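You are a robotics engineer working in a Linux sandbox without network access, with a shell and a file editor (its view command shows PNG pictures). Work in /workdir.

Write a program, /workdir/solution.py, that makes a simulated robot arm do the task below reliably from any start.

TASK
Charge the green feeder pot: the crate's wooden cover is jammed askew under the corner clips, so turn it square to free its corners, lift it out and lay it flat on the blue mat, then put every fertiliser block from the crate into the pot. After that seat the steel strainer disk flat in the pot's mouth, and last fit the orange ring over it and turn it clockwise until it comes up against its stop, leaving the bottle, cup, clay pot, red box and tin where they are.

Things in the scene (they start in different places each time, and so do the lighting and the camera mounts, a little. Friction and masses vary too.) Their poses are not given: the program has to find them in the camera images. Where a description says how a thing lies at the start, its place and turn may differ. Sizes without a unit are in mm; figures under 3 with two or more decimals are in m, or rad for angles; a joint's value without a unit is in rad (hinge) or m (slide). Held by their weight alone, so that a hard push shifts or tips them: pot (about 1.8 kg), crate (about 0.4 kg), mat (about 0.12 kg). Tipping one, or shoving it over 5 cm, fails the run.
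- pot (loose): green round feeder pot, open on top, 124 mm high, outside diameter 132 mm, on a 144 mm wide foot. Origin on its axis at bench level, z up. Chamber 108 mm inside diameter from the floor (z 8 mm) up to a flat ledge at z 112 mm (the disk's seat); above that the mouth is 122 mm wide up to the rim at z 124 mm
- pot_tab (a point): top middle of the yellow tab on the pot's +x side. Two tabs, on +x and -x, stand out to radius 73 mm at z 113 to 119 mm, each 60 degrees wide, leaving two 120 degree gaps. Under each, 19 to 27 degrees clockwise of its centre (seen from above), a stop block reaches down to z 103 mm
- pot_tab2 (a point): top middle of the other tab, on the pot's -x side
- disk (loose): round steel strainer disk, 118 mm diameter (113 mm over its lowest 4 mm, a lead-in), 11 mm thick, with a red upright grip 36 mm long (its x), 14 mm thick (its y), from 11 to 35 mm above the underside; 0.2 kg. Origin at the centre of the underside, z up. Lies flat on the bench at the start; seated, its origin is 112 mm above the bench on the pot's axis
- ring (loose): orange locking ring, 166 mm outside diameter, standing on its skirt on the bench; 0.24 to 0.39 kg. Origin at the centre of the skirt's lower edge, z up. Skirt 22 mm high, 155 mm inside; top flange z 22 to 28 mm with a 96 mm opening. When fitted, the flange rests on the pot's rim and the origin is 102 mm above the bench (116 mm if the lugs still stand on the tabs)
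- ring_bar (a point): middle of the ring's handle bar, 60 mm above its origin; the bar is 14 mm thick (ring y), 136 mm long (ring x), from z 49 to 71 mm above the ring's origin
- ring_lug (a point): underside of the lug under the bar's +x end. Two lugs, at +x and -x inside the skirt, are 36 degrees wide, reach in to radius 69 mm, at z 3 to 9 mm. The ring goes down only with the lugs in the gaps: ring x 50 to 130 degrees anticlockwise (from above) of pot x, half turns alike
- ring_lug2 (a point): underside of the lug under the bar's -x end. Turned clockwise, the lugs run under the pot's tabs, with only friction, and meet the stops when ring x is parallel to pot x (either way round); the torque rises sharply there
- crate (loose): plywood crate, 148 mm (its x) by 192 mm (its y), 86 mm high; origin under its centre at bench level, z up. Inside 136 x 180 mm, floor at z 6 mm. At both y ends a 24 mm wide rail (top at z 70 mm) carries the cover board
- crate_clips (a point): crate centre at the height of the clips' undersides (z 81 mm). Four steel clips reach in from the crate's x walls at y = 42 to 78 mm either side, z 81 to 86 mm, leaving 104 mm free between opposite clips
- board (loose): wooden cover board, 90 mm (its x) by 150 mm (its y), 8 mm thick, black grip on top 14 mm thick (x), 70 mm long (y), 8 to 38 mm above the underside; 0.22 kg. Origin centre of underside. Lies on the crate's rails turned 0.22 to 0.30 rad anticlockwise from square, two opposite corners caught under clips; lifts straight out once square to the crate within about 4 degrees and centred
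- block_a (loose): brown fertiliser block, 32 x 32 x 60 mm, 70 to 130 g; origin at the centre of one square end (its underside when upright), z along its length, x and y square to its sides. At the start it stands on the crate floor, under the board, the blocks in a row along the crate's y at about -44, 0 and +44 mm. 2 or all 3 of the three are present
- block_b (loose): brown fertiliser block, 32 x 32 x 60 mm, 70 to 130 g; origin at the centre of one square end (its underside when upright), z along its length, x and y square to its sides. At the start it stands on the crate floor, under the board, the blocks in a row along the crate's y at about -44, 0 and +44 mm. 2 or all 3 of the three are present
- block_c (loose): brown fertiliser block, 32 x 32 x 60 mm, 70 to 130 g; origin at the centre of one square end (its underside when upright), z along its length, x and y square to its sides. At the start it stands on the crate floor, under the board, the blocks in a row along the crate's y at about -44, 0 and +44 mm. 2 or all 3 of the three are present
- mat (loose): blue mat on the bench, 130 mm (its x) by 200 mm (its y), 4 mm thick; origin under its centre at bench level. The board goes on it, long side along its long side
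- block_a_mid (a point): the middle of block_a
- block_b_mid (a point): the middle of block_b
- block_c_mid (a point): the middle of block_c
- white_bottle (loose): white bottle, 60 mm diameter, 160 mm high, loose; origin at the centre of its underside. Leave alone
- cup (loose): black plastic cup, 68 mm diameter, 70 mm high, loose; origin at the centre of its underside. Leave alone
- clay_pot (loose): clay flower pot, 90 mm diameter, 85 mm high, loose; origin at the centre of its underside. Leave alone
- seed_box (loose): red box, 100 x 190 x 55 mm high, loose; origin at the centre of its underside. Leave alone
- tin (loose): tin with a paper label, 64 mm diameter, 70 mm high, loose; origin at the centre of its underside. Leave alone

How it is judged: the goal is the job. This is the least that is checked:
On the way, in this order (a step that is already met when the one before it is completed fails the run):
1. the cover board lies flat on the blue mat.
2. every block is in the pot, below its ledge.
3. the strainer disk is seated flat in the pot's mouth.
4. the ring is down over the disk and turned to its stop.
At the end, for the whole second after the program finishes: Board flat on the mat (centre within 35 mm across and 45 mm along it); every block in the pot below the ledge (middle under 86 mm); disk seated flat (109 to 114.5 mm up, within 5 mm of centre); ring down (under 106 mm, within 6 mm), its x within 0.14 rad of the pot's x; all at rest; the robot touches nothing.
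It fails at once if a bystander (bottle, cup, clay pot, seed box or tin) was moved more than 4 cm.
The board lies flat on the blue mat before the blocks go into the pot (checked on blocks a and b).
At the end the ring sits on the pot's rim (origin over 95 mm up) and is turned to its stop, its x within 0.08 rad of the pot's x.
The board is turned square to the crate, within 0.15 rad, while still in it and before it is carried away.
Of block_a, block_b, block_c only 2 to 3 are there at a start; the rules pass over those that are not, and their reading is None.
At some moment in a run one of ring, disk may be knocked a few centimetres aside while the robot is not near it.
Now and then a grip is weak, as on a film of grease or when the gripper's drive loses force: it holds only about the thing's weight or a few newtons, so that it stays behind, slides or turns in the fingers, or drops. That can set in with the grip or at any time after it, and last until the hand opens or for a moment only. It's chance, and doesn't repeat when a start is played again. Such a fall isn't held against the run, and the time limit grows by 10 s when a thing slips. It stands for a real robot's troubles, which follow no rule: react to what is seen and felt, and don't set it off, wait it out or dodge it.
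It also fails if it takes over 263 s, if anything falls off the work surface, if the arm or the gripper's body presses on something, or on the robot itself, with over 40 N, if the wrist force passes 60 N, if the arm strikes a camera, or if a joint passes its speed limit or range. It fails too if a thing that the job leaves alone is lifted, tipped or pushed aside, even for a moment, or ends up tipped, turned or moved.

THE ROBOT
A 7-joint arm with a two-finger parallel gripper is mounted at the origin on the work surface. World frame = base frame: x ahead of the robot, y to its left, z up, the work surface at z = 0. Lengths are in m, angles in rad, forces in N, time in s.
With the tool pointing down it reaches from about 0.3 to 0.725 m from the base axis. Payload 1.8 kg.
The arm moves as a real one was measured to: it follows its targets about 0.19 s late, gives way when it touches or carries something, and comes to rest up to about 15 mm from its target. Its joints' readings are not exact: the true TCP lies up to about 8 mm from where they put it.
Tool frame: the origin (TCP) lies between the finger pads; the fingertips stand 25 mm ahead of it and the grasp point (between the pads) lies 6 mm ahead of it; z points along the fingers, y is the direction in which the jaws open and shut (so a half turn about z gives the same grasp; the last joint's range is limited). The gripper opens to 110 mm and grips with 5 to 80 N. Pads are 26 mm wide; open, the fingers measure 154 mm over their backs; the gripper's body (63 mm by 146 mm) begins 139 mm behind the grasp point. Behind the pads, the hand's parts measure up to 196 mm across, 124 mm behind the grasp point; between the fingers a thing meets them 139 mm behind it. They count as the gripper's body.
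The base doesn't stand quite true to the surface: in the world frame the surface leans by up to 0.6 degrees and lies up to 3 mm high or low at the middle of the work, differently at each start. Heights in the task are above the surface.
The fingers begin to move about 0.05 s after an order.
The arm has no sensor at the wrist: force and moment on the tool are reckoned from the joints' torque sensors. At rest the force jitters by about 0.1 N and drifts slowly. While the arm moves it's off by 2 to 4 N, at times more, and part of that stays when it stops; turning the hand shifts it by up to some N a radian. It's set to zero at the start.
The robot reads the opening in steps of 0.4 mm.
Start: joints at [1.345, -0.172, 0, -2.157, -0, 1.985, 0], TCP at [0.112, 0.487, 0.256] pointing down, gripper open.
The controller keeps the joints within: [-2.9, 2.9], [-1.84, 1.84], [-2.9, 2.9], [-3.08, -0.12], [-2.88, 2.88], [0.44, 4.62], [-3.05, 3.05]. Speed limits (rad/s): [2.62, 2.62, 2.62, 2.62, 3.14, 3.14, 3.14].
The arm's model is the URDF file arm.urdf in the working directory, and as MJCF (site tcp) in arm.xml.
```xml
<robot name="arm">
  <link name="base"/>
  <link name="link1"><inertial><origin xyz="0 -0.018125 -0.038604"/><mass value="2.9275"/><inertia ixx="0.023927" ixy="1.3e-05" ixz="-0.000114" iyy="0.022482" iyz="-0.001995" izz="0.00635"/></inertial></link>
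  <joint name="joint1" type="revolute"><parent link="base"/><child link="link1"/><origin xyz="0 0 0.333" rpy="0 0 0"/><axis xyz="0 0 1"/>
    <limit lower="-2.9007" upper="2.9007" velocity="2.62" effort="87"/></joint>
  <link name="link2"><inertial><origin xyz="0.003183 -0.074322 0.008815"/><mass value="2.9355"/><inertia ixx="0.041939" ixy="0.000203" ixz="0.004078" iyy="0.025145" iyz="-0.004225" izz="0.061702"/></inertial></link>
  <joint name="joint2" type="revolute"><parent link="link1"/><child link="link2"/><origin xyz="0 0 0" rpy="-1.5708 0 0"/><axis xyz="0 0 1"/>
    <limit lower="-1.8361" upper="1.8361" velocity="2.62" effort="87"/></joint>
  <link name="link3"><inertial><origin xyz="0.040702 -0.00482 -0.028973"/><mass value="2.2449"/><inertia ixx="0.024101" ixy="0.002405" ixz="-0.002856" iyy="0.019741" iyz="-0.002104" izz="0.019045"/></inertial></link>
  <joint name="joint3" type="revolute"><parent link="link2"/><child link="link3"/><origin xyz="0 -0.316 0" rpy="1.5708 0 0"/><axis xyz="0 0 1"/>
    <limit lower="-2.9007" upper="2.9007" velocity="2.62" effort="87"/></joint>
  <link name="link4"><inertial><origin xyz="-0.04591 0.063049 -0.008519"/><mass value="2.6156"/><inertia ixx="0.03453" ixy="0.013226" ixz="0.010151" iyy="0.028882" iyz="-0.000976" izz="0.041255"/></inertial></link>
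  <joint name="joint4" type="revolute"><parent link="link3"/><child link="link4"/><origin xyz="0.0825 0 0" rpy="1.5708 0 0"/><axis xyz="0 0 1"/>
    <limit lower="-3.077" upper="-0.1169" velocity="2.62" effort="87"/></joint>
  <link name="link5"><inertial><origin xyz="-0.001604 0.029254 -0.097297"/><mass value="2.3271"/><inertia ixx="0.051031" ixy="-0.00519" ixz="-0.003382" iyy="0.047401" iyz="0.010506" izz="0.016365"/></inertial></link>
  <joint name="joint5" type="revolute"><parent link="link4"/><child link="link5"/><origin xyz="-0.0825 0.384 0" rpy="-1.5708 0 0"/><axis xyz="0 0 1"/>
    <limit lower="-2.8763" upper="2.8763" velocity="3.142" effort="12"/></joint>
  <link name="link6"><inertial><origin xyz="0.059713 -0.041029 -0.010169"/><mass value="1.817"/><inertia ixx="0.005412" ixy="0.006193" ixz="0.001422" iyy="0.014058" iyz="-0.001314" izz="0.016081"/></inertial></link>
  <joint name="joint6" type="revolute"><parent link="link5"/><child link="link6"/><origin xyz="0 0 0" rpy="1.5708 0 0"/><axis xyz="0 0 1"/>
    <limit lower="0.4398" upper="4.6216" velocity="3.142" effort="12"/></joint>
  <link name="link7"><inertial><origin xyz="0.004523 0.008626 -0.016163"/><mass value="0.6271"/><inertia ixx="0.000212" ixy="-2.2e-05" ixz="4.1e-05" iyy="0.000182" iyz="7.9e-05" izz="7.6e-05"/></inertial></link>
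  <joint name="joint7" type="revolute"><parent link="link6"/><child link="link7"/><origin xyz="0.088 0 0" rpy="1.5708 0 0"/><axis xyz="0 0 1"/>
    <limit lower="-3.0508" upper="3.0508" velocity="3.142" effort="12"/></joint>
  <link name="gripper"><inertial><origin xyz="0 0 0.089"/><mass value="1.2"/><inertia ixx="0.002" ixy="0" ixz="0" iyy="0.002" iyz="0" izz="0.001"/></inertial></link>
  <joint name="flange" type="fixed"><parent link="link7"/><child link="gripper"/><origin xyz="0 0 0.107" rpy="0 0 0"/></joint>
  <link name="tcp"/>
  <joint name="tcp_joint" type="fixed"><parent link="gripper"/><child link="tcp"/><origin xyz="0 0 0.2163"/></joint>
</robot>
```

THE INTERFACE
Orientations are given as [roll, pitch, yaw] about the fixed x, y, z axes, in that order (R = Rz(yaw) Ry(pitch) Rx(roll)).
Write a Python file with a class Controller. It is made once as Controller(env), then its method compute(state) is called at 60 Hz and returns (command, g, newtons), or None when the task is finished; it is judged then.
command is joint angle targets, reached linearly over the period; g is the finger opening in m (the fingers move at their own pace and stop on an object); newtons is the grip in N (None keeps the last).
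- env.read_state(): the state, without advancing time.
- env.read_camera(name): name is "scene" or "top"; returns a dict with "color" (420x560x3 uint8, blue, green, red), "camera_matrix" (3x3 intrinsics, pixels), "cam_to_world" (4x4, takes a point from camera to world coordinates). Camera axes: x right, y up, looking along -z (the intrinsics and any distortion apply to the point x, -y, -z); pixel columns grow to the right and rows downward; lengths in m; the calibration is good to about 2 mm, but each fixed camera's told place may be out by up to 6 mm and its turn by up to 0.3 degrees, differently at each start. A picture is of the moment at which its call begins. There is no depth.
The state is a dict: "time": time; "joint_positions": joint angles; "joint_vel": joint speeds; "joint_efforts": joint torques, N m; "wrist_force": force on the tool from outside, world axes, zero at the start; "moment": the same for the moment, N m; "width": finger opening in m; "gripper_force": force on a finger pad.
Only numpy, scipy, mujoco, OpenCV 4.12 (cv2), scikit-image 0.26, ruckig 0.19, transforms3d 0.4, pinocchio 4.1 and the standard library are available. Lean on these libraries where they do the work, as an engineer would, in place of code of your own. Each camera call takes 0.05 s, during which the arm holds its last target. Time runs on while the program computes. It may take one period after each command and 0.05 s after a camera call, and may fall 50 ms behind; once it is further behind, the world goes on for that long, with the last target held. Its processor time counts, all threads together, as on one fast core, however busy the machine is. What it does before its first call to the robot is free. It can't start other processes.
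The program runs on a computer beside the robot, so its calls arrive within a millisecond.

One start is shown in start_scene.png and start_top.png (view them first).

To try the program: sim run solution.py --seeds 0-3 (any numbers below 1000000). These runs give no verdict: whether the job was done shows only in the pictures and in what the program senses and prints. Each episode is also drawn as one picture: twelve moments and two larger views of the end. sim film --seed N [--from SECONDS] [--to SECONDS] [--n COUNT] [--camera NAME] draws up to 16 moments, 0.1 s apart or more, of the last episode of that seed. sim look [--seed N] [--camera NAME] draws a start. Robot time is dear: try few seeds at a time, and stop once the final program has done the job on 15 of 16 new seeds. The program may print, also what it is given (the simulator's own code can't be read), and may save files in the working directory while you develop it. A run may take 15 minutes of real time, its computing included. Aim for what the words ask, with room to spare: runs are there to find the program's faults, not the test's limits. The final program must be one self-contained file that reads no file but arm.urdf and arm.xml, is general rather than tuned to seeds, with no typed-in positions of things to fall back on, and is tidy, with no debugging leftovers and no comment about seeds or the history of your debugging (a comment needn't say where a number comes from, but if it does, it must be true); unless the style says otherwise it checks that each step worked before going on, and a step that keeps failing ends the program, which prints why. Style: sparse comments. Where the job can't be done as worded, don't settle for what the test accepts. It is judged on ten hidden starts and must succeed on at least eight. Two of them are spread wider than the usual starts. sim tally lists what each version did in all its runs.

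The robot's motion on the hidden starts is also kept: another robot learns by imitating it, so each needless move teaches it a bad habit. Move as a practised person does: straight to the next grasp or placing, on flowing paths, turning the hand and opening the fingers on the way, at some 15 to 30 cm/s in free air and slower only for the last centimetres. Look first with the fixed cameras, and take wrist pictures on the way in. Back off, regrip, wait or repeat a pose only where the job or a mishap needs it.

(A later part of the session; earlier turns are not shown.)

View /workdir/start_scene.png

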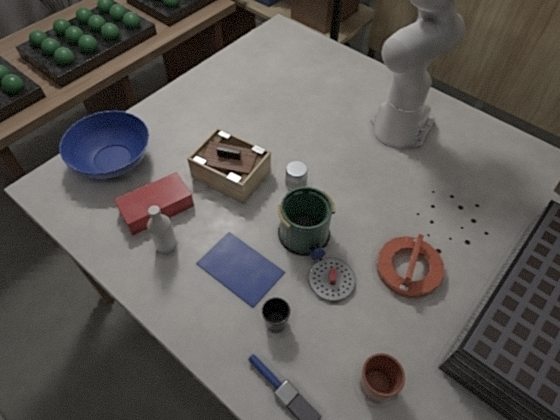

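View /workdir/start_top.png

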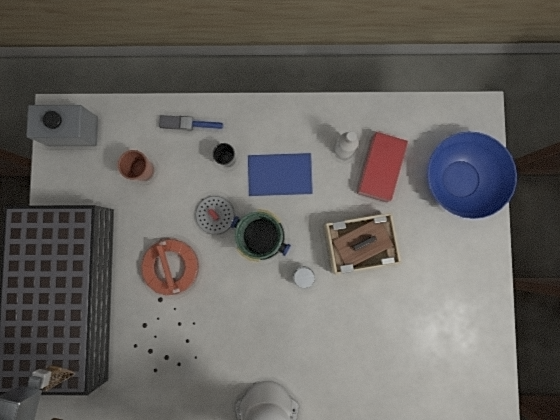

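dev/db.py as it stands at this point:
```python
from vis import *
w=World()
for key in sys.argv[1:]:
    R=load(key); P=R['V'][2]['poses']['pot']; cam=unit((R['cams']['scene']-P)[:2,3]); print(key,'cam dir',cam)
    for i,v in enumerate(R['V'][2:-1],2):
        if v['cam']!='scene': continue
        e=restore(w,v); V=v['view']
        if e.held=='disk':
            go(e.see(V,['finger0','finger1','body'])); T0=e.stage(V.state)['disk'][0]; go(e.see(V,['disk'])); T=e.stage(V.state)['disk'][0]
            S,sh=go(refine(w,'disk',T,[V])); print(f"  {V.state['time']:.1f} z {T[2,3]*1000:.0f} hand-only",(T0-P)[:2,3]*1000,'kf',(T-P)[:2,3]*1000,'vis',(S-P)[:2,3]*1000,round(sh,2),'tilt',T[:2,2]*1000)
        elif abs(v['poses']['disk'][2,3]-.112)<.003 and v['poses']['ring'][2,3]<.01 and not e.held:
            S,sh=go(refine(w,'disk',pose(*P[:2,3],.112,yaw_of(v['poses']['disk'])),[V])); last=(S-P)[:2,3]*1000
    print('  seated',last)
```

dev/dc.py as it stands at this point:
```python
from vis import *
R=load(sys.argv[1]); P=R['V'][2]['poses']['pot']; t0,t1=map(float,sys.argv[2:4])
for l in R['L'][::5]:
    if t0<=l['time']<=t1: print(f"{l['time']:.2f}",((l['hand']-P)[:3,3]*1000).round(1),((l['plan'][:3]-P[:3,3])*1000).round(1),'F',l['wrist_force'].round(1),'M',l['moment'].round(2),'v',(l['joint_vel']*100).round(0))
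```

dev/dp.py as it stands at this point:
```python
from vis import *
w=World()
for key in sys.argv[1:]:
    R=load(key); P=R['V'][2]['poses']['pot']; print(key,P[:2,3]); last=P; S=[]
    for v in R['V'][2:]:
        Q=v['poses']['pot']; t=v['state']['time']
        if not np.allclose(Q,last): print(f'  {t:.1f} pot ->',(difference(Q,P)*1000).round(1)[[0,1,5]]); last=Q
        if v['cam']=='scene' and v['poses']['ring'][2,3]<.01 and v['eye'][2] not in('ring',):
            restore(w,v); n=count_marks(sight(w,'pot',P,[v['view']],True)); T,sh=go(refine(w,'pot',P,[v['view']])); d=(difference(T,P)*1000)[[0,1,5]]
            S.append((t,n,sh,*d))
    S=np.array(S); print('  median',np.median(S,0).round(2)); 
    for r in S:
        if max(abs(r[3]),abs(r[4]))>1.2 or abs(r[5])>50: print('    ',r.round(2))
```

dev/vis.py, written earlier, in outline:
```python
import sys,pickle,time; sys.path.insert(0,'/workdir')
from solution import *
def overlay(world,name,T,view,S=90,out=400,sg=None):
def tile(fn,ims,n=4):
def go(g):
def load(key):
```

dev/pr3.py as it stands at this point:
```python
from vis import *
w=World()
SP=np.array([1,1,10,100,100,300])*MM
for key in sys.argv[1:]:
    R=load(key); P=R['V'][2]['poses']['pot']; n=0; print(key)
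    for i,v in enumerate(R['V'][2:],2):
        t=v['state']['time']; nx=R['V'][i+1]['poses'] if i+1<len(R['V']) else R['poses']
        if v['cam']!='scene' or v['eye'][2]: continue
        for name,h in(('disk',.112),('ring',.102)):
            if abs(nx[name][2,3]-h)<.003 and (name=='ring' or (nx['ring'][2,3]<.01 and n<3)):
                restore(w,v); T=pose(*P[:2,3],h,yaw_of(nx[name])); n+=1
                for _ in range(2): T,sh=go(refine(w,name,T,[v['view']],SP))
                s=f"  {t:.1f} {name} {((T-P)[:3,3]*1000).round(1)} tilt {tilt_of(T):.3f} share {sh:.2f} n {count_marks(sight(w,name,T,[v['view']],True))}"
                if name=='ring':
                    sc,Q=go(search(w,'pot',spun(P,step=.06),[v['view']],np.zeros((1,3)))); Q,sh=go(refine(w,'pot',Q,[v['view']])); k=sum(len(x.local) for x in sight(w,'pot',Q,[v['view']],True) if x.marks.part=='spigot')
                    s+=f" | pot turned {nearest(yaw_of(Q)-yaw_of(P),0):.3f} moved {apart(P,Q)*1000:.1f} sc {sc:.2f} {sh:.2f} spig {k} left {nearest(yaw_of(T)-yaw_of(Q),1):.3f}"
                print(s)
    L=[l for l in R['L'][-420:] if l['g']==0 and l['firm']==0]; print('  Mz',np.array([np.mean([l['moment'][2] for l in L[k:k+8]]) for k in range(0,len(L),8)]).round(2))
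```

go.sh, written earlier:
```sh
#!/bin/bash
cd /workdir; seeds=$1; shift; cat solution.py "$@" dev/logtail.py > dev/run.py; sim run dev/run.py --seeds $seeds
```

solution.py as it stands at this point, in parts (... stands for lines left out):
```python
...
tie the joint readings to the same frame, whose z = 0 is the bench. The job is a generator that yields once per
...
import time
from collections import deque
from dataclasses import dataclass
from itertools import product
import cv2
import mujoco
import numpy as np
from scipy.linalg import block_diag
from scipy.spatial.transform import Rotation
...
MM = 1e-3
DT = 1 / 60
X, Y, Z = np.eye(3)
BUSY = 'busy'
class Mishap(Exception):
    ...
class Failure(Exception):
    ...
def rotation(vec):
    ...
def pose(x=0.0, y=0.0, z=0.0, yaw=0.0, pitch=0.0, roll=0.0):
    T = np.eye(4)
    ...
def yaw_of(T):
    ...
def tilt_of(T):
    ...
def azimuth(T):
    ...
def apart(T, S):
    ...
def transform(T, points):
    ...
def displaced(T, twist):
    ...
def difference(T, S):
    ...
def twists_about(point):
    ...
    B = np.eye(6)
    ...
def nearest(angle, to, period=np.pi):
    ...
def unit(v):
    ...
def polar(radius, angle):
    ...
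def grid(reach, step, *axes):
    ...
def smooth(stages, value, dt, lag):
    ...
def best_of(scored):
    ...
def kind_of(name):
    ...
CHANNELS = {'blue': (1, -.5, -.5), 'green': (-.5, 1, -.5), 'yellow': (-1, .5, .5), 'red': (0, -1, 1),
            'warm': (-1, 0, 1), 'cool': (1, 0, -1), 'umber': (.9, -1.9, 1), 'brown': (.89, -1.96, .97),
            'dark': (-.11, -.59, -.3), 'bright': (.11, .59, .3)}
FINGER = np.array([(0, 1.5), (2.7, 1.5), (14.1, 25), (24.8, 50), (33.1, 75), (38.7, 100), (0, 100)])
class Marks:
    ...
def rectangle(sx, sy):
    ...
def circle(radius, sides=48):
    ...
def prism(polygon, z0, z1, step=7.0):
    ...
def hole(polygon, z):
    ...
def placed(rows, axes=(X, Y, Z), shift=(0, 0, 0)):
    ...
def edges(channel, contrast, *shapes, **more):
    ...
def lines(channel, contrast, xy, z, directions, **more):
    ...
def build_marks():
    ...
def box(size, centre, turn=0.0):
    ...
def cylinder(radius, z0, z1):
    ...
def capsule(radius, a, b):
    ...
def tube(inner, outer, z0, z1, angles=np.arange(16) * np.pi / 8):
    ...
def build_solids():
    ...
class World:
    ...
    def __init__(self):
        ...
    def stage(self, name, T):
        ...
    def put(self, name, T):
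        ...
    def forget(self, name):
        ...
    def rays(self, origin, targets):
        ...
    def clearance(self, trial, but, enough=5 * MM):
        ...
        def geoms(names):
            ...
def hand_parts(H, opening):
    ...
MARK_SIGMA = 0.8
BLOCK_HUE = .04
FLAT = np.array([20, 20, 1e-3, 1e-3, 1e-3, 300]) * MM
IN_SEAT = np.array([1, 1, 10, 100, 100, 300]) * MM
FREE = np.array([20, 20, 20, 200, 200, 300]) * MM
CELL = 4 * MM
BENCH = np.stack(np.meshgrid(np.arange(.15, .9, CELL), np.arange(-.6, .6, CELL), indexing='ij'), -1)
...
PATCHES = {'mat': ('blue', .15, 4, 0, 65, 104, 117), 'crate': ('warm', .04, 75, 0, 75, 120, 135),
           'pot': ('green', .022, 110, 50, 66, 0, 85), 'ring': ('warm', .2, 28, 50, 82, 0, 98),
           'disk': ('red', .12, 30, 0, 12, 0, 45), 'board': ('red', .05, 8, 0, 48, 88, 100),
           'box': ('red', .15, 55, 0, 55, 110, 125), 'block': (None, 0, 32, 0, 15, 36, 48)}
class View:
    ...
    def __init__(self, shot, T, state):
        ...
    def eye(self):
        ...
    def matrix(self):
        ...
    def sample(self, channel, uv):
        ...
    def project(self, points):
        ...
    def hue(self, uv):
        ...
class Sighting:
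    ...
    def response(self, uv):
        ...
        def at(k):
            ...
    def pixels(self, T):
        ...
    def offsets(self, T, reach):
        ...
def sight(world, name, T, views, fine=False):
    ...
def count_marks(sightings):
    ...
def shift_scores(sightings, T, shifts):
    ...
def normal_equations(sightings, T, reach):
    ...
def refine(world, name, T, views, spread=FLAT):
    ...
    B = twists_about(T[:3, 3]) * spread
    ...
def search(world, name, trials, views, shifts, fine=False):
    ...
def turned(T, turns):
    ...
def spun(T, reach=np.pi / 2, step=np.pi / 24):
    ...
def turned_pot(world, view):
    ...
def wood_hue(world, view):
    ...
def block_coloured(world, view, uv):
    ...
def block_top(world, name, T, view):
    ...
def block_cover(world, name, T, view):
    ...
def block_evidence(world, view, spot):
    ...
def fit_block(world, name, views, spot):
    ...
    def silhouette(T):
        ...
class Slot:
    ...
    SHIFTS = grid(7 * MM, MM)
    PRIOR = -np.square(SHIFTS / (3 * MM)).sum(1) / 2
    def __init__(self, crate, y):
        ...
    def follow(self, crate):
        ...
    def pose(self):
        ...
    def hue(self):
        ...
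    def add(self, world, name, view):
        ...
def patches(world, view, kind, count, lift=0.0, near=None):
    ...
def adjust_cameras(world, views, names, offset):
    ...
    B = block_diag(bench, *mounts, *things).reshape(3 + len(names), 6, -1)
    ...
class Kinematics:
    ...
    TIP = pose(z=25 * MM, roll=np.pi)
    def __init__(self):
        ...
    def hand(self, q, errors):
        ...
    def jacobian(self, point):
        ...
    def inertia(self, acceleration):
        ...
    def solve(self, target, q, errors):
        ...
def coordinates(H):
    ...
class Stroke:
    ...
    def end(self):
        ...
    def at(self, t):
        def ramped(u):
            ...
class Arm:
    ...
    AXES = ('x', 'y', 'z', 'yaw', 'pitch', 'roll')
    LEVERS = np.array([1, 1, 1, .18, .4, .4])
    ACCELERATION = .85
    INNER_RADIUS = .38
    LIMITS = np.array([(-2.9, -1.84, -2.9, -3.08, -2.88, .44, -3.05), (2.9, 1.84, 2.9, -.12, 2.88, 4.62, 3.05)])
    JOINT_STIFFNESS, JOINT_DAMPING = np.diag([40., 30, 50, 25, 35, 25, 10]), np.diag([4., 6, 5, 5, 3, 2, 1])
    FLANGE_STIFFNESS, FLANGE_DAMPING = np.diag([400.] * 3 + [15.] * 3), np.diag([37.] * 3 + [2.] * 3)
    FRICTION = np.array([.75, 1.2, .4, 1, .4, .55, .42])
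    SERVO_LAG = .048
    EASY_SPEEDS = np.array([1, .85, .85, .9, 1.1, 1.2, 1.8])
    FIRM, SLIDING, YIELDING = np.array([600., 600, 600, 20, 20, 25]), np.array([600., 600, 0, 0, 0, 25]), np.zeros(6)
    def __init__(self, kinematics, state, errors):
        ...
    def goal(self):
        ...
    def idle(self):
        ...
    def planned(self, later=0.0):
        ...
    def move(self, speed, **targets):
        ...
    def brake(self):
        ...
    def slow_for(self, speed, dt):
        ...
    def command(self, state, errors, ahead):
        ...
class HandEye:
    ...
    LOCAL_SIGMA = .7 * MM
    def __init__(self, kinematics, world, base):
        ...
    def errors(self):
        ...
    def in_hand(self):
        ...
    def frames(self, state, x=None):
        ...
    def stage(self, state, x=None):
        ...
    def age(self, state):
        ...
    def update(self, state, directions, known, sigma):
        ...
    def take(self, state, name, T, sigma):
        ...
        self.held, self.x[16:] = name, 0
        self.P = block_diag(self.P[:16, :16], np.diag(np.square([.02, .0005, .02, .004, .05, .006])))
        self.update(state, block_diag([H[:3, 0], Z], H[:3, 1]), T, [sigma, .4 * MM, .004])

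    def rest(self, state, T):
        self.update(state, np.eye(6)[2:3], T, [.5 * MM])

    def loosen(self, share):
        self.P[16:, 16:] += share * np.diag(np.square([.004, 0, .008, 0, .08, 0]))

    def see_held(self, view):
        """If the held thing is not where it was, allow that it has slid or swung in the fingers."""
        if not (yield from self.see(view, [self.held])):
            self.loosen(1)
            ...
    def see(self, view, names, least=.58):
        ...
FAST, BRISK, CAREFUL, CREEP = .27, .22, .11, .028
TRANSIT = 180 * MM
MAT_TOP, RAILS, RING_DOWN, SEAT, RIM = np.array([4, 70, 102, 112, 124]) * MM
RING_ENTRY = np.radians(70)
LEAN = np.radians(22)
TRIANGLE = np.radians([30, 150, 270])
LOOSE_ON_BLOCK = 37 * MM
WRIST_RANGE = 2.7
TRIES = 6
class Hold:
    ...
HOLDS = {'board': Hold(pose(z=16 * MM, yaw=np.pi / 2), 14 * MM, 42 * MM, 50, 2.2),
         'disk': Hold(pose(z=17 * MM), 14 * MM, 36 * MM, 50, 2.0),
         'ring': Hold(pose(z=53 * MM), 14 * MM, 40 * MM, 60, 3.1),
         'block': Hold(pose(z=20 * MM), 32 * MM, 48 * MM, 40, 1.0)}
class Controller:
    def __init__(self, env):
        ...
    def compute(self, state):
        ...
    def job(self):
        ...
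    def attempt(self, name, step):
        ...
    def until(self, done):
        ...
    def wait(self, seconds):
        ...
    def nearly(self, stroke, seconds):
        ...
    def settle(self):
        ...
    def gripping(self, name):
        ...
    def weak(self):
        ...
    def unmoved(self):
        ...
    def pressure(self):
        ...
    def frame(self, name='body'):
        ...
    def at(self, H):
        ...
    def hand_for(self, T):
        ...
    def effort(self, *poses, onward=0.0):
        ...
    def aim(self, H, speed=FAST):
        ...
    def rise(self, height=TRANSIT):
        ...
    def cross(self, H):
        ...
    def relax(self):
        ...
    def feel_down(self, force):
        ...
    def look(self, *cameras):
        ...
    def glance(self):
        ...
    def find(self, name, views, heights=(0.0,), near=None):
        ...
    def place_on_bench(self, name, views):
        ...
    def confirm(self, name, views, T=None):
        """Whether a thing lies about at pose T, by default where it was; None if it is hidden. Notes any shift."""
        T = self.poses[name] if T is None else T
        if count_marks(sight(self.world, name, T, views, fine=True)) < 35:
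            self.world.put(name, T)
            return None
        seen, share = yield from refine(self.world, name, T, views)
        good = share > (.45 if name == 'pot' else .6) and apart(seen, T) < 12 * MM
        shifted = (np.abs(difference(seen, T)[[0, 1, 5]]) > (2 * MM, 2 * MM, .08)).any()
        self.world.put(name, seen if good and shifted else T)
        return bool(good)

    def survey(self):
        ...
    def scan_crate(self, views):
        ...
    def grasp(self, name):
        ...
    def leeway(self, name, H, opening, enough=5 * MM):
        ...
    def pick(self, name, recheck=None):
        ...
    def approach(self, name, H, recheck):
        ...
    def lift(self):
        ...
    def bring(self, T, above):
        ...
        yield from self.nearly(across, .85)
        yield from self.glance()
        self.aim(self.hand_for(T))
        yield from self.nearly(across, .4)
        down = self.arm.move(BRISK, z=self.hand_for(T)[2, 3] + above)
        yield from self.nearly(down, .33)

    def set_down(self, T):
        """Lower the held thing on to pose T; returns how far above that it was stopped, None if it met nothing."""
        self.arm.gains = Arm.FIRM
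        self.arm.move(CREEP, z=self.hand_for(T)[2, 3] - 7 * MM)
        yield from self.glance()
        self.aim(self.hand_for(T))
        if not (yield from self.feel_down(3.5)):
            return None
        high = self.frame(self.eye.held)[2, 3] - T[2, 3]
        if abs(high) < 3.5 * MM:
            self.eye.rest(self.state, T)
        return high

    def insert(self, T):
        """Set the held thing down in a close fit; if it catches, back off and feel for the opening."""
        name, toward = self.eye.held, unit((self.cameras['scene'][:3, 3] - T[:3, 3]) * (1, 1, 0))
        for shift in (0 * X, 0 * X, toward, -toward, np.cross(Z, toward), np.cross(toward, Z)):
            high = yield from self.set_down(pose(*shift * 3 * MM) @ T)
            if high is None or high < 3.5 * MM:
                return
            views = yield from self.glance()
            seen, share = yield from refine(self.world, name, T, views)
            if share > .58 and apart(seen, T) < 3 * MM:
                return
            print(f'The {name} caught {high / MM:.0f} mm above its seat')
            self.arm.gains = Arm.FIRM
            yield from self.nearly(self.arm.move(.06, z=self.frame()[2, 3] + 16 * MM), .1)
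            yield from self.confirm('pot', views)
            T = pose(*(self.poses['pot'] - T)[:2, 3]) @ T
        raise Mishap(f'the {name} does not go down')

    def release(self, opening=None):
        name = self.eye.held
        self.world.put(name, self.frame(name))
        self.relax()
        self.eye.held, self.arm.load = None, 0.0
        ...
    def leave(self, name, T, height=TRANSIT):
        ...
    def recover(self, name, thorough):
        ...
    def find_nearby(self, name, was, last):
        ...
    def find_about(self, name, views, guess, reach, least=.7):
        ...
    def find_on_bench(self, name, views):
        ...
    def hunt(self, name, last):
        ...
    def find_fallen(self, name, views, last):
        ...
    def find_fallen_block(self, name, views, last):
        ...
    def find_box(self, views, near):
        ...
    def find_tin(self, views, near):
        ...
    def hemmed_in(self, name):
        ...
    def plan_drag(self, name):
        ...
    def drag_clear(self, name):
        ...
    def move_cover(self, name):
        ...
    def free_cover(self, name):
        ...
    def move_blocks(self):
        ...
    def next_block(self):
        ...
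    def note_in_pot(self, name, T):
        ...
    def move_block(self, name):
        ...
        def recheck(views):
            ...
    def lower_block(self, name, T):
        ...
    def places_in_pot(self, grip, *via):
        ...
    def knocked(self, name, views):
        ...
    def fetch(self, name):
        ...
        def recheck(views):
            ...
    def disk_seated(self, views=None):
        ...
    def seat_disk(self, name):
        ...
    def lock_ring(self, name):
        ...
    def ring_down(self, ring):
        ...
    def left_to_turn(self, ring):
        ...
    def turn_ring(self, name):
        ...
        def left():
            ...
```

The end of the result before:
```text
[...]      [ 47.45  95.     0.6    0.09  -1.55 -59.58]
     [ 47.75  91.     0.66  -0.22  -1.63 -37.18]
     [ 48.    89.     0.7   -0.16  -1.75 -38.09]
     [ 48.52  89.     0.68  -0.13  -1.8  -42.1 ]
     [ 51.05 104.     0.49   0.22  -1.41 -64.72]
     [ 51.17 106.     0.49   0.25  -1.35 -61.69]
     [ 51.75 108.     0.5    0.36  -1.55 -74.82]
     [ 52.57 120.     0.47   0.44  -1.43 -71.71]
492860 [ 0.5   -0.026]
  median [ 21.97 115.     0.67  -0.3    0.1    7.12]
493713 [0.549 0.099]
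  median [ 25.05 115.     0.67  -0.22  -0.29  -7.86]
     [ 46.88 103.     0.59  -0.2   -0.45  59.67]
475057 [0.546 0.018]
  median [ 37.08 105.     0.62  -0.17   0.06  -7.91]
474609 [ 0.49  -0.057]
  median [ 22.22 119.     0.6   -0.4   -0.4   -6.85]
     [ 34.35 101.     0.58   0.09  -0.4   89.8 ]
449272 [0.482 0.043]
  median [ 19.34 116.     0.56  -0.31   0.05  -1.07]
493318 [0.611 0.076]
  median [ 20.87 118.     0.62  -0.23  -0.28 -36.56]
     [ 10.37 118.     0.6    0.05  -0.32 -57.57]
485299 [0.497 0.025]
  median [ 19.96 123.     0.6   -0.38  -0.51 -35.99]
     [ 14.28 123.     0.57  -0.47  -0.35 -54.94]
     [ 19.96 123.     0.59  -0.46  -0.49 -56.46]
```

```bash
cd /workdir && cp solution.py dev/sol_v20.py && cat > /tmp/e.py <<'E'
import sys; sys.path.insert(0,'dev')
from ed import Ed
with Ed() as r:
    r("""        shifted = (np.abs(difference(seen, T)[[0, 1, 5]]) > (2 * MM, 2 * MM, .08)).any()
""","""        noise = 2 * MM, 2 * MM, .16 if name == 'pot' else .08
        shifted = (np.abs(difference(seen, T)[[0, 1, 5]]) > noise).any()
""")
    r("""    def loosen(self, share):
""","""    def allow_play(self):
        \"\"\"Coming to a stop, or on to something, the arm gives a little that its joints do not read.\"\"\"
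        self.P[13:16, 13:16] += np.diag([1, 1, .1]) * MM ** 2

    def loosen(self, share):
""")
    r("""    def set_down(self, T):
""","""    def set_down(self, T, steadying=0.0):
""")
    r("""        self.arm.move(CREEP, z=self.hand_for(T)[2, 3] - 7 * MM)
        yield from self.glance()
""","""        self.arm.move(CREEP, z=self.hand_for(T)[2, 3] - 7 * MM)
        yield from self.wait(steadying)
        self.eye.allow_play()
        yield from self.glance()
""")
    r.between("""        name, toward = self.eye.held, unit(""","""        raise Mishap(f'the {name} does not go down')""",
"""        name, toward = self.eye.held, unit((self.cameras['scene'][:3, 3] - T[:3, 3]) * (1, 1, 0))
        aside = np.cross(Z, toward)
        high = yield from self.set_down(T, steadying=.25)
        for tries, shift in enumerate((0 * X, aside, -aside, -toward, toward)):
            if high is None or high < 3.5 * MM:
                return
            self.eye.allow_play()
            views = yield from self.glance()
            seen, share = yield from refine(self.world, name, T, views)
            if tries and share > .58 and apart(seen, T) < 3 * MM:
                return
            print(f'The {name} caught {high / MM:.0f} mm above its seat')
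            yield from self.confirm('pot', views)
            T = pose(*(self.poses['pot'] - T)[:2, 3]) @ T
            self.arm.gains, trial = Arm.FIRM, pose(*shift * 3 * MM) @ T
            up = self.arm.move(.06, z=self.frame()[2, 3] + 16 * MM)
            self.aim(self.hand_for(trial))
            yield from self.nearly(up, .1)
            high = yield from self.set_down(trial)
        if high is not None and high >= 3.5 * MM:
    """)
E
cat dev/ed.py; python /tmp/e.py; sed -n '/def set_down/,/def release/p' solution.py; grep -n "set_down" solution.py
```

```text
class Ed:
    def __enter__(s): s.s=open('/workdir/solution.py').read(); return s
    def __call__(s,a,b,n=1):
        assert s.s.count(a)==n,(a,s.s.count(a)); s.s=s.s.replace(a,b)
    def between(s,a,b,new):
        i=s.s.index(a); j=s.s.index(b,i); s.s=s.s[:i]+new+s.s[j:]
    def __exit__(s,t,*a):
        if t is None: open('/workdir/solution.py','w').write(s.s)
    def set_down(self, T, steadying=0.0):
        """Lower the held thing on to pose T; returns how far above that it was stopped, None if it met nothing."""
        self.arm.gains = Arm.FIRM
        self.arm.move(CREEP, z=self.hand_for(T)[2, 3] - 7 * MM)
        yield from self.wait(steadying)
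        self.eye.allow_play()
        yield from self.glance()
        self.aim(self.hand_for(T))
        if not (yield from self.feel_down(3.5)):
            return None
        high = self.frame(self.eye.held)[2, 3] - T[2, 3]
        if abs(high) < 3.5 * MM:
            self.eye.rest(self.state, T)
        return high

    def insert(self, T):
        """Set the held thing down in a close fit; if it catches, back off and feel for the opening."""
        name, toward = self.eye.held, unit((self.cameras['scene'][:3, 3] - T[:3, 3]) * (1, 1, 0))
        aside = np.cross(Z, toward)
        high = yield from self.set_down(T, steadying=.25)
        for tries, shift in enumerate((0 * X, aside, -aside, -toward, toward)):
            if high is None or high < 3.5 * MM:
                return
            self.eye.allow_play()
            views = yield from self.glance()
            seen, share = yield from refine(self.world, name, T, views)
            if tries and share > .58 and apart(seen, T) < 3 * MM:
                return
            print(f'The {name} caught {high / MM:.0f} mm above its seat')
            yield from self.confirm('pot', views)
            T = pose(*(self.poses['pot'] - T)[:2, 3]) @ T
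            self.arm.gains, trial = Arm.FIRM, pose(*shift * 3 * MM) @ T
            up = self.arm.move(.06, z=self.frame()[2, 3] + 16 * MM)
            self.aim(self.hand_for(trial))
            yield from self.nearly(up, .1)
            high = yield from self.set_down(trial)
        if high is not None and high >= 3.5 * MM:
            raise Mishap(f'the {name} does not go down')

    def release(self, opening=None):
1326:    def set_down(self, T, steadying=0.0):
1345:        high = yield from self.set_down(T, steadying=.25)
1361:            high = yield from self.set_down(trial)
1597:        yield from self.set_down(T)
```

```bash
cd /workdir && cat > /tmp/e.py <<'E'
import sys; sys.path.insert(0,'dev')
from ed import Ed
with Ed() as r:
    r.between("""        high = yield from self.set_down(T, steadying=.25)""","""    def release(""",
"""        for tries, shift in enumerate((0 * X, 0 * X, aside, -aside, -toward, toward)):
            trial = pose(*shift * 3 * MM) @ T
            if tries:
                self.arm.gains = Arm.FIRM
                up = self.arm.move(.06, z=self.frame()[2, 3] + 16 * MM)
                self.aim(self.hand_for(trial))
                yield from self.nearly(up, .1)
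            high = yield from self.set_down(trial, steadying=0.0 if tries else .25)
            if high is None or high < 3.5 * MM:
                return
            self.eye.allow_play()
            views = yield from self.glance()
            seen, share = yield from refine(self.world, name, T, views)
            if tries and share > .58 and apart(seen, T) < 3 * MM:
                return
            print(f'The {name} caught {high / MM:.0f} mm above its seat')
            yield from self.confirm('pot', views)
            T = pose(*(self.poses['pot'] - T)[:2, 3]) @ T
        raise Mishap(f'the {name} does not go down')

""")
E
python /tmp/e.py; cp data/run_485198.pkl data/run_211a.pkl; cp data/run_492860.pkl data/run_100a.pkl; sed -i 's/^VERBOSE=.*/VERBOSE=False/' dev/logtail.py; dev/go.sh 100,204,211 2>&1 | grep -v scan_crate | cut -c1-170
```

```text
seed 100: ran (50.23 s, 0.37 s of it while the program computed)
  peaks (forces smoothed over 0.04 s; joint_speed as a share of its limit): {'wrist_N': 6.33, 'joint_speed': 0.64}
  printed:
    [4.9]   pick board True 0.0116 [  0.5   0.  -15.3]
    [9.2]   see finger0 False
    [10.0]   set_down board 0.0003 off [ 0.8 -0.2]
    [13.7]   pick block0 True 0.0299 [ 6.3  0.  -7.9]
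    [15.3]   see finger0 False
    [17.6]   release block in-hand fix [-3.4  0.1 -0.8  0.2  0.5  0.3]
    [20.8]   pick block1 True 0.0299 [-7.2  0.  -8. ]
    [24.7]   release block in-hand fix [-3.4  0.   1.3  0.2  0.4 -0. ]
    [27.7]   pick block2 True 0.0299 [-7.2  0.  -8.2]
    [31.5]   release block in-hand fix [ 0.6 -0.1 -0.6 -0.2  0.3  0.1]
    [31.6]   confirm disk False
    [31.8]   find_on_bench disk True [0.43  0.267 0.   ] tilt 0.0
    [31.8] The disk has been moved
    [32.7]   see finger0 False
    [34.8]   pick disk True 0.0116 [ -0.6  -0.  -15.8]
    [38.4]   set_down disk 0.0011 off [ 0.6 -1. ]
    [41.6]   pick ring True 0.0116 [  0.6  -0.  -52.4]
    [45.7]   set_down ring 0.0008 off [ 0.4 -0.3]
    [47.9]   turn_ring -0.0352
    [48.8] Done: cover on the mat, 3 blocks in the pot, disk seated, ring at its stop
    [48.8] log 492860
seed 204: ran (44.6 s, 0.35 s of it while the program computed)
  peaks (forces smoothed over 0.04 s; joint_speed as a share of its limit): {'wrist_N': 5.55, 'joint_speed': 0.59}
  printed:
    [4.7]   pick board True 0.0116 [  1.    0.  -15.2]
    [9.7]   set_down board 0.0019 off [ 0.7 -0.2]
    [14.2]   pick block0 True 0.0299 [ 6.8 -0.  -8.8]
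    [15.8]   see finger0 False
    [18.2]   release block in-hand fix [-0.   0.1  0.2  0.3 -0.1 -0. ]
    [21.3]   pick block1 True 0.0292 [-6.9  0.  -8.1]
    [25.2]   release block in-hand fix [-2.2  0.   0.9  0.4  0.6  0.6]
    [25.4]   confirm disk False
    [25.6]   find_on_bench disk True [0.528 0.221 0.   ] tilt 0.0
    [25.6] The disk has been moved
    [28.3]   pick disk True 0.0108 [ -0.2   0.  -16.1]
    [31.8]   set_down disk 0.0003 off [ 0.9 -0.7]
    [32.5]   confirm ring False
    [32.6]   find_on_bench ring False
    [33.7]   confirm ring False
    [33.9]   find_on_bench ring True [0.388 0.309 0.   ] tilt 0.0
    [33.9] The ring has been moved
    [35.6]   pick ring True 0.0101 [  0.7  -0.  -52.4]
    [40.0]   set_down ring 0.0001 off [ 0.9 -0.1]
    [42.3]   turn_ring -0.0506
    [43.2] Done: cover on the mat, 2 blocks in the pot, disk seated, ring at its stop
    [43.2] log 464024
seed 211: ran (52.51 s, 0.46 s of it while the program computed)
  peaks (forces smoothed over 0.04 s; joint_speed as a share of its limit): {'wrist_N': 7.16, 'joint_speed': 0.44}
  printed:
    [5.3]   pick board True 0.0116 [  0.7  -0.  -15.3]
    [9.9]   set_down board 0.0001 off [ 0.8 -0.2]
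    [13.7]   pick block0 True 0.0299 [ 7.   0.  -7.5]
    [16.0]   see block0 False
    [18.3]   release block in-hand fix [ -1.7   0.    3.7   0.1 -38.    0.1]
    [21.9]   pick block1 True 0.0299 [-7.2  0.  -8. ]
    [26.6]   release block in-hand fix [-1.3 -0.1  0.9  0.2  0.6 -0.8]
    [30.2]   pick block2 True 0.0299 [-7.   0.  -8.2]
    [34.6]   release block in-hand fix [ 0.8  0.1  0.5  0.3 -0.1  0.8]
    [34.7]   confirm disk False
    [34.8]   find_on_bench disk True [ 0.628  0.215 -0.   ] tilt 0.0
    [34.8] The disk has been moved
    [35.5]   see finger0 False
    [37.6]   pick disk True 0.0116 [  0.3   0.  -16.5]
    [41.0]   set_down disk 0.0009 off [ 0.4 -0.5]
    [44.1]   pick ring True 0.0116 [ -0.7   0.  -52.4]
    [48.0]   set_down ring 0.0002 off [1.1 0.1]
    [50.2]   turn_ring -0.0357
    [51.1] Done: cover on the mat, 3 blocks in the pot, disk seated, ring at its stop
    [51.1] log 485198
seed 100 drawn, picture: /workdir/pics/film_78_100.png
seed 204 drawn, picture: /workdir/pics/film_78_204.png
seed 211 drawn, picture: /workdir/pics/film_78_211.png
3 run
```

```bash
cd /workdir && python dev/db.py 485198 492860 464024 | cut -c1-150; python dev/dc.py 492860 37.0 38.6 | cut -c1-90; python dev/dp.py 485198 492860 464024 | grep -v '^     '
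```

View /workdir/pics/film_78_211.png

```text
485198 cam dir [0.855 0.519]
  38.8 z 181 hand-only [112.308 131.747] kf [112.406 132.277] vis [112.44  132.402] 0.94 tilt [7.224 3.098]
  39.8 z 145 hand-only [-1.182  0.264] kf [-2.073 -0.66 ] vis [-2.488 -1.319] 0.95 tilt [3.217 2.323]
  seated [ 0.034 -1.186]
492860 cam dir [0.803 0.596]
  36.3 z 183 hand-only [-42.391 172.41 ] kf [-42.335 173.328] vis [-42.512 174.476] 0.93 tilt [1.506 3.283]
  37.2 z 145 hand-only [-0.85  -1.878] kf [-1.069 -2.947] vis [-1.191 -3.782] 0.91 tilt [1.79  4.428]
  seated [ 1.144 -1.783]
464024 cam dir [0.774 0.633]
  29.7 z 182 hand-only [ -2.147 172.65 ] kf [ -2.633 173.311] vis [ -2.74 173.44] 0.95 tilt [1.38 3.94]
  30.6 z 144 hand-only [-1.071 -0.687] kf [-1.218 -0.731] vis [-1.263 -0.749] 0.95 tilt [2.58  4.273]
  seated [ 0.525 -0.763]
37.04 [ -0.    2.9 183.9] [  0.5   0.3 170.2] F [-0.5  1.6  0.6] M [-0.08 -0.02 -0.06] v [
37.12 [ -0.6  -0.8 170.6] [  0.6  -0.2 160.1] F [-2.3  1.3  0.3] M [-0.08  0.18 -0.12] v [
37.21 [ -0.3  -1.5 159.7] [  0.6  -0.2 153.4] F [-2.8  0.7 -2.6] M [ 0.05  0.18 -0.12] v [
37.34 [  1.3  -2.6 154.2] [  0.6  -0.2 151. ] F [-2.3  1.  -1.7] M [ 0.09  0.11 -0.09] v [
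37.42 [  1.6  -2.6 153.1] [  0.6  -0.1 148.7] F [-2.1  1.2  0.1] M [ 0.06  0.09 -0.1 ] v [
37.51 [  0.5  -2.6 149.6] [  0.6  -0.  146.3] F [-2.3  1.1  0.3] M [ 0.02  0.15 -0.11] v [
37.59 [ -0.6  -2.4 145.5] [  0.6   0.1 144. ] F [-2.2  0.4 -0.8] M [ 0.    0.17 -0.08] v [
37.67 [ -0.1  -2.1 142.7] [  0.6   0.1 141.7] F [-2.6  1.7 -0.7] M [ 0.08  0.16 -0.12] v [
37.76 [  0.8  -1.7 140.8] [  0.6   0.1 139.3] F [-1.9  2.7 -0.8] M [ 0.14  0.1  -0.1 ] v [
37.84 [  1.   -1.4 139.1] [  0.6   0.1 137. ] F [-3.7  1.6 -0.7] M [ 0.1   0.2  -0.17] v [
37.92 [  0.8  -1.1 136.9] [  0.6   0.1 134.7] F [-2.6  1.7 -0.8] M [ 0.12  0.15 -0.11] v [
38.01 [  0.5  -0.9 134.6] [  0.6   0.1 132.3] F [-2.2  3.  -0.4] M [ 0.15  0.14 -0.13] v [
38.09 [  0.4  -0.7 132.3] [  0.6   0.1 130. ] F [-1.3  2.5  0.9] M [ 0.08  0.09 -0.08] v [
38.17 [  0.6  -0.7 130. ] [  0.6   0.1 127.7] F [-1.   2.  -0.1] M [ 0.09  0.07 -0.06] v [
38.26 [  0.8  -0.7 128.2] [  0.6   0.1 125.3] F [-4.7  0.7  5.2] M [ 0.03  1.01 -0.1 ] v [
38.34 [  1.4  -0.7 128.2] [  0.6   0.1 124.2] F [-3.6  0.7  5.2] M [ 0.04  0.58 -0.13] v [
38.42 [  1.5  -0.7 128.3] [  0.6   0.1 124.2] F [-4.1  0.8  0.7] M [ 0.03  0.43 -0.14] v [
38.51 [  1.4  -0.6 128. ] [  0.6   0.1 124.3] F [-3.4  1.1  0.8] M [ 0.05  0.25 -0.14] v [
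38.59 [  1.4  -0.5 128. ] [  0.8  -0.1 125.2] F [-2.8  1.4  1.3] M [ 0.08  0.17 -0.12] v [
485198 [0.489 0.055]
  median [ 20.32 120.     0.61   0.19   0.04 -24.3 ]
492860 [ 0.5   -0.026]
  median [ 19.26 115.     0.67  -0.27   0.1    5.56]
464024 [ 0.53  -0.032]
  median [ 18.79 106.     0.64  -0.11  -0.25  -2.89]
```

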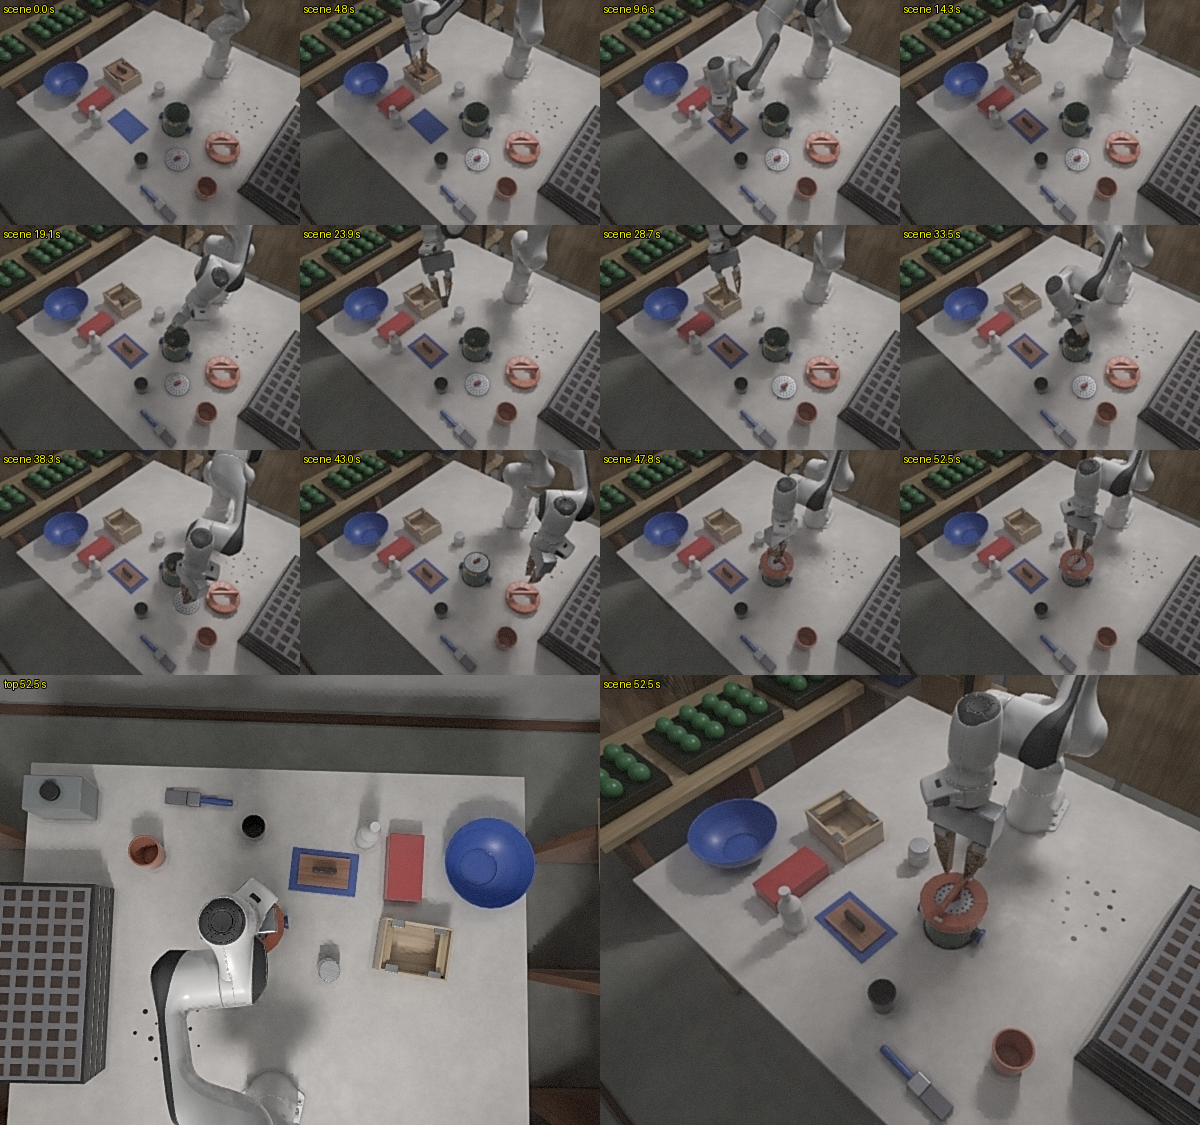

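```bash
cd /workdir && cat > dev/dr.py <<'E'
from vis import *
w=World()
for key in sys.argv[1:]:
    R=load(key); P=R['V'][2]['poses']['pot']; print(key)
    for v in R['V'][2:-1]:
        if v['cam']!='scene' or v['eye'][2] not in('ring','disk','board'): continue
        e=restore(w,v); V=v['view']; n=e.held; Q=v['poses']['mat' if n=='board' else 'pot']
        if apart(e.stage(V.state)[n][0],Q)>.015: continue
        go(e.see(V,['finger0','finger1','body'])); T0=e.stage(V.state)[n][0]; e.allow_play(); go(e.see(V,[n])); T=e.stage(V.state)[n][0]
        S,sh=go(refine(w,n,T,[V])); print(f"  {n} {V.state['time']:.1f} z {T[2,3]*1000:.0f} hand-only",((T0-Q)[:2,3]*1000).round(1),'kf-hand',((T-T0)[:3,3]*1000).round(1),'vis-hand',((S-T0)[:2,3]*1000).round(1),round(sh,2))
E
python dev/dr.py 485198 492860 464024 493713 475057 474609 449272 493318 485299; python dev/pr3.py 485198 492860 464024 | grep ring
```

```text
485198
  board 9.1 z 58 hand-only [0.8 0.6] kf-hand [-0.1  0.4 -0.2] vis-hand [-0.   0.8] 0.8
  disk 39.8 z 145 hand-only [-1.2  0.3] kf-hand [-1.2 -1.3  0.4] vis-hand [-1.4 -1.7] 0.95
  ring 46.5 z 142 hand-only [-0.5 -0.8] kf-hand [-0.5 -0.1 -0.1] vis-hand [-0.9 -0.1] 0.82
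492860
  board 9.2 z 55 hand-only [0.7 1. ] kf-hand [ 0.6 -0.5  0.1] vis-hand [ 0.9 -1. ] 0.86
  disk 37.2 z 144 hand-only [-0.8 -1.9] kf-hand [-0.3 -1.5  0.3] vis-hand [-0.4 -2. ] 0.91
  ring 44.3 z 141 hand-only [-0.6 -1.1] kf-hand [-0.7 -0.8 -0. ] vis-hand [-1.1 -1.6] 0.84
464024
  board 8.9 z 57 hand-only [0.6 0.9] kf-hand [ 0.9 -0.3  0.1] vis-hand [ 1.5 -0.8] 0.71
  disk 30.6 z 144 hand-only [-1.1 -0.7] kf-hand [-0.2 -0.   0. ] vis-hand [-0.2 -0.1] 0.95
  ring 38.5 z 141 hand-only [-1.2  0.7] kf-hand [ 0.1  0.2 -0.2] vis-hand [0.2 0.2] 0.75
493713
  board 11.5 z 55 hand-only [0.5 1. ] kf-hand [ 0.2  0.2 -0. ] vis-hand [0.4 0.4] 0.75
  disk 44.8 z 177 hand-only [5.3 9.5] kf-hand [-0.4 -0.3  0.1] vis-hand [-0.5 -0.4] 0.95
  ring 51.2 z 176 hand-only [-2.  8.] kf-hand [ 0.  -0.  -0.1] vis-hand [0.2 0.1] 0.8
475057
  board 19.9 z 123 hand-only [  4.1 -14.3] kf-hand [-0.3 -0.2  0. ] vis-hand [-0.7 -0.7] 0.76
  board 20.8 z 59 hand-only [-0.3 -0.6] kf-hand [-0.2  0.1 -0. ] vis-hand [-0.3  0.2] 0.75
  disk 59.8 z 179 hand-only [ 0.4 12.3] kf-hand [-0.2 -0.3  0.1] vis-hand [-0.2 -0.4] 0.91
474609
  board 10.0 z 39 hand-only [0.2 0.7] kf-hand [ 0.3 -0.2  0.1] vis-hand [0.8 0.3] 0.68
  disk 35.1 z 169 hand-only [0.8 3.8] kf-hand [ 0.3  0.3 -0.1] vis-hand [0.4 0.3] 0.95
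  ring 43.2 z 165 hand-only [0.3 1.2] kf-hand [ 0.4  0.3 -0.4] vis-hand [0.9 0.8] 0.81
449272
  board 9.5 z 39 hand-only [0.2 0.2] kf-hand [ 0.4 -0.5  0.2] vis-hand [ 0.6 -0.3] 0.71
  disk 32.8 z 169 hand-only [-0.3  1.3] kf-hand [-0.4  0.3  0. ] vis-hand [-0.4  0.3] 0.91
  ring 39.4 z 168 hand-only [0.2 2. ] kf-hand [-0.5  0.1  0.1] vis-hand [-0.9 -0.1] 0.79
493318
  board 9.1 z 39 hand-only [0.7 1. ] kf-hand [-0.1 -0.7  0.2] vis-hand [-0.1 -2.3] 0.75
  disk 34.4 z 169 hand-only [0.6 3.5] kf-hand [-0.5 -0.1  0.1] vis-hand [-0.6 -0.2] 0.94
  ring 41.3 z 165 hand-only [-2.4 -0.6] kf-hand [ 0.4 -0.4 -0.2] vis-hand [ 0.4 -0.6] 0.85
485299
  board 9.2 z 55 hand-only [0.6 1. ] kf-hand [-0.1 -0.4 -0.1] vis-hand [0.6 0.6] 0.8
  disk 38.2 z 178 hand-only [ 3.6 10.3] kf-hand [ 0.1 -0.3  0.1] vis-hand [ 0.1 -0.3] 0.92
  ring 45.5 z 175 hand-only [-2.   2.8] kf-hand [-0.1 -0.1 -0.3] vis-hand [-0.  0.] 0.81
  50.6 ring [ -0.4   0.5 101.2] tilt 0.008 share 0.74 n 172 | pot turned -0.260 moved 0.1 sc 0.58 0.76 spig 8 left 0.229
  48.3 ring [ -0.8   0.1 102.3] tilt 0.030 share 0.89 n 184 | pot turned -0.023 moved 0.6 sc 0.76 0.91 spig 8 left -0.005
  42.7 ring [  0.1  -0.6 102.7] tilt 0.036 share 0.86 n 173 | pot turned -0.011 moved 1.1 sc 0.76 0.88 spig 7 left -0.021
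```

```bash
cd /workdir && python dev/pr3.py 485198 211a 492860 | cut -c1-220; cat > dev/dq.py <<'E'
from vis import *
w=World(); R=load(sys.argv[1]); P=R['V'][2]['poses']['pot']; ims=[]
sc=[v for v in R['V'][2:] if v['cam']=='scene']
for v in (sc[0],sc[-1]):
    restore(w,v); V=v['view']; c=np.round(V.project(P[:3,3]+[0,0,.06])[0])+.5
    ims.append(cv2.resize(cv2.convertScaleAbs(cv2.getRectSubPix(V.raw,(100,100),tuple(map(float,c))),alpha=1.6),(500,500),interpolation=cv2.INTER_CUBIC))
for v in (sc[0],sc[-1]):
    restore(w,v); ims.append(overlay(w,'pot',P,v['view'],100,500))
tile('/tmp/o.png',ims,2)
E
python dev/dq.py 485198
```

View /tmp/o.png

```text
485198
  41.5 disk [  0.4  -0.6 112.8] tilt 0.002 share 0.85 n 52
  41.6 disk [  0.4  -0.6 112.8] tilt 0.005 share 0.88 n 54
  42.2 disk [  0.6  -1.  112.7] tilt 0.006 share 0.96 n 66
  50.6 ring [ -0.4   0.5 101.2] tilt 0.008 share 0.74 n 172 | pot turned -0.260 moved 0.1 sc 0.58 0.76 spig 8 left 0.229
  Mz [ 0.01 -0.   -0.06 -0.06 -0.04  0.06 -0.06 -0.09 -0.04 -0.06 -0.01 -0.06  0.01 -0.03 -0.05  0.04  0.01  0.09  0.15]
211a
  44.6 disk [  0.8  -1.3 112.8] tilt 0.067 share 0.91 n 48
  45.7 disk [  1.1  -1.7 112.5] tilt 0.082 share 0.94 n 62
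  45.9 disk [  1.1  -1.7 112.6] tilt 0.081 share 0.92 n 62
  60.1 ring [  0.6  -1.1 100.8] tilt 0.007 share 0.72 n 176 | pot turned -0.138 moved 1.7 sc 0.58 0.81 spig 9 left 0.075
  Mz [-0.05 -0.03  0.12  0.11  0.15  0.03 -0.06  0.01 -0.05 -0.02  0.02 -0.02  0.01 -0.02 -0.12  0.09  0.33  0.25  0.21]
492860
  38.9 disk [  1.   -1.4 112.1] tilt 0.006 share 0.85 n 52
  39.0 disk [  1.1  -1.4 112.2] tilt 0.006 share 0.91 n 52
  39.6 disk [  1.1  -1.4 112.7] tilt 0.011 share 0.89 n 52
  48.3 ring [ -0.8   0.1 102.3] tilt 0.030 share 0.89 n 184 | pot turned -0.023 moved 0.6 sc 0.76 0.91 spig 8 left -0.005
  Mz [-0.1  -0.08  0.01 -0.01 -0.03 -0.07 -0.06 -0.06 -0.07 -0.07 -0.11 -0.1  -0.08 -0.07 -0.09 -0.    0.16  0.13]
```

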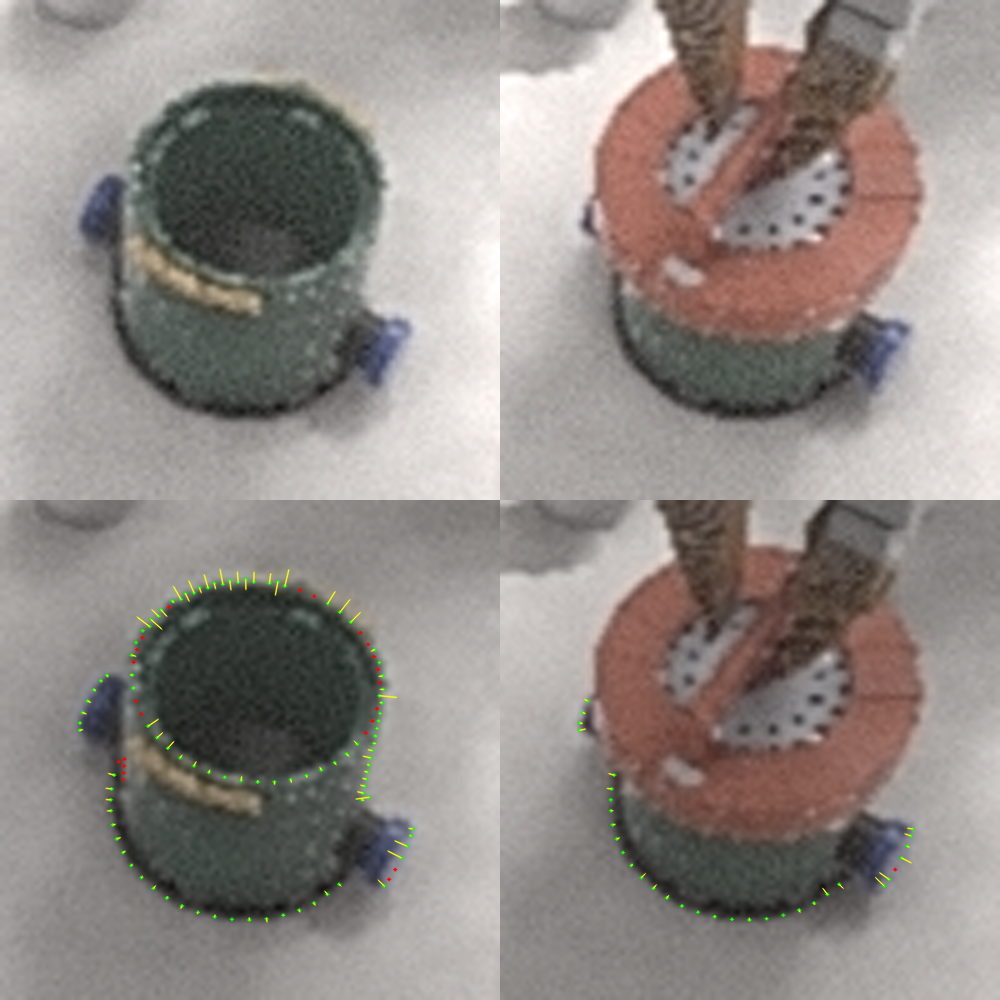

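```bash
cd /workdir && sed -n '/^def turned_pot/,/^def wood_hue/p' solution.py; cat > dev/dt.py <<'E'
from vis import *
w=World()
for key in sys.argv[1:]:
    R=load(key); P=R['V'][2]['poses']['pot']; v=[v for v in R['V'] if v['cam']=='scene'][-1]; restore(w,v); w.put('pot',P); w.put('ring',R['poses']['ring'])
    print(key, round(nearest(yaw_of(go(turned_pot(w,v['view'])))-yaw_of(P),0),3))
E
python dev/dt.py 485198 211a 492860 100a 464024 493713 474609 449272 493318 485299 470404 501600
```

```text
def turned_pot(world, view):
    """The pot's pose after it has turned on the spot, going by its blue spigot caps."""
    cap = np.r_[circle(8, 6), circle(15, 12)]
    caps = np.array([(x, y, 30 + z) for x, z in cap for y in (-92, -85, 85, 92)]) * MM
    scored = []
    for T in spun(world.poses['pot'], step=.02):
        points = transform(T, caps)
        world.stage('pot', pose(z=-5))
        telling = world.rays(view.eye, points)[0] != 'mat'
        world.stage('pot', T)
        telling &= world.rays(view.eye, points)[0] == 'spigot'
        scored.append((np.tanh(view.sample('blue', view.project(points)[0]) / .08 - .7)[telling].sum(), T))
        yield BUSY
    return best_of(scored)[1]


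def wood_hue(world, view):
485198 -0.04
211a -0.06
492860 0.0
100a 0.02
464024 -0.04
493713 -0.02
474609 0.0
449272 -0.04
493318 0.0
485299 -0.06
470404 0.0
501600 0.02
```

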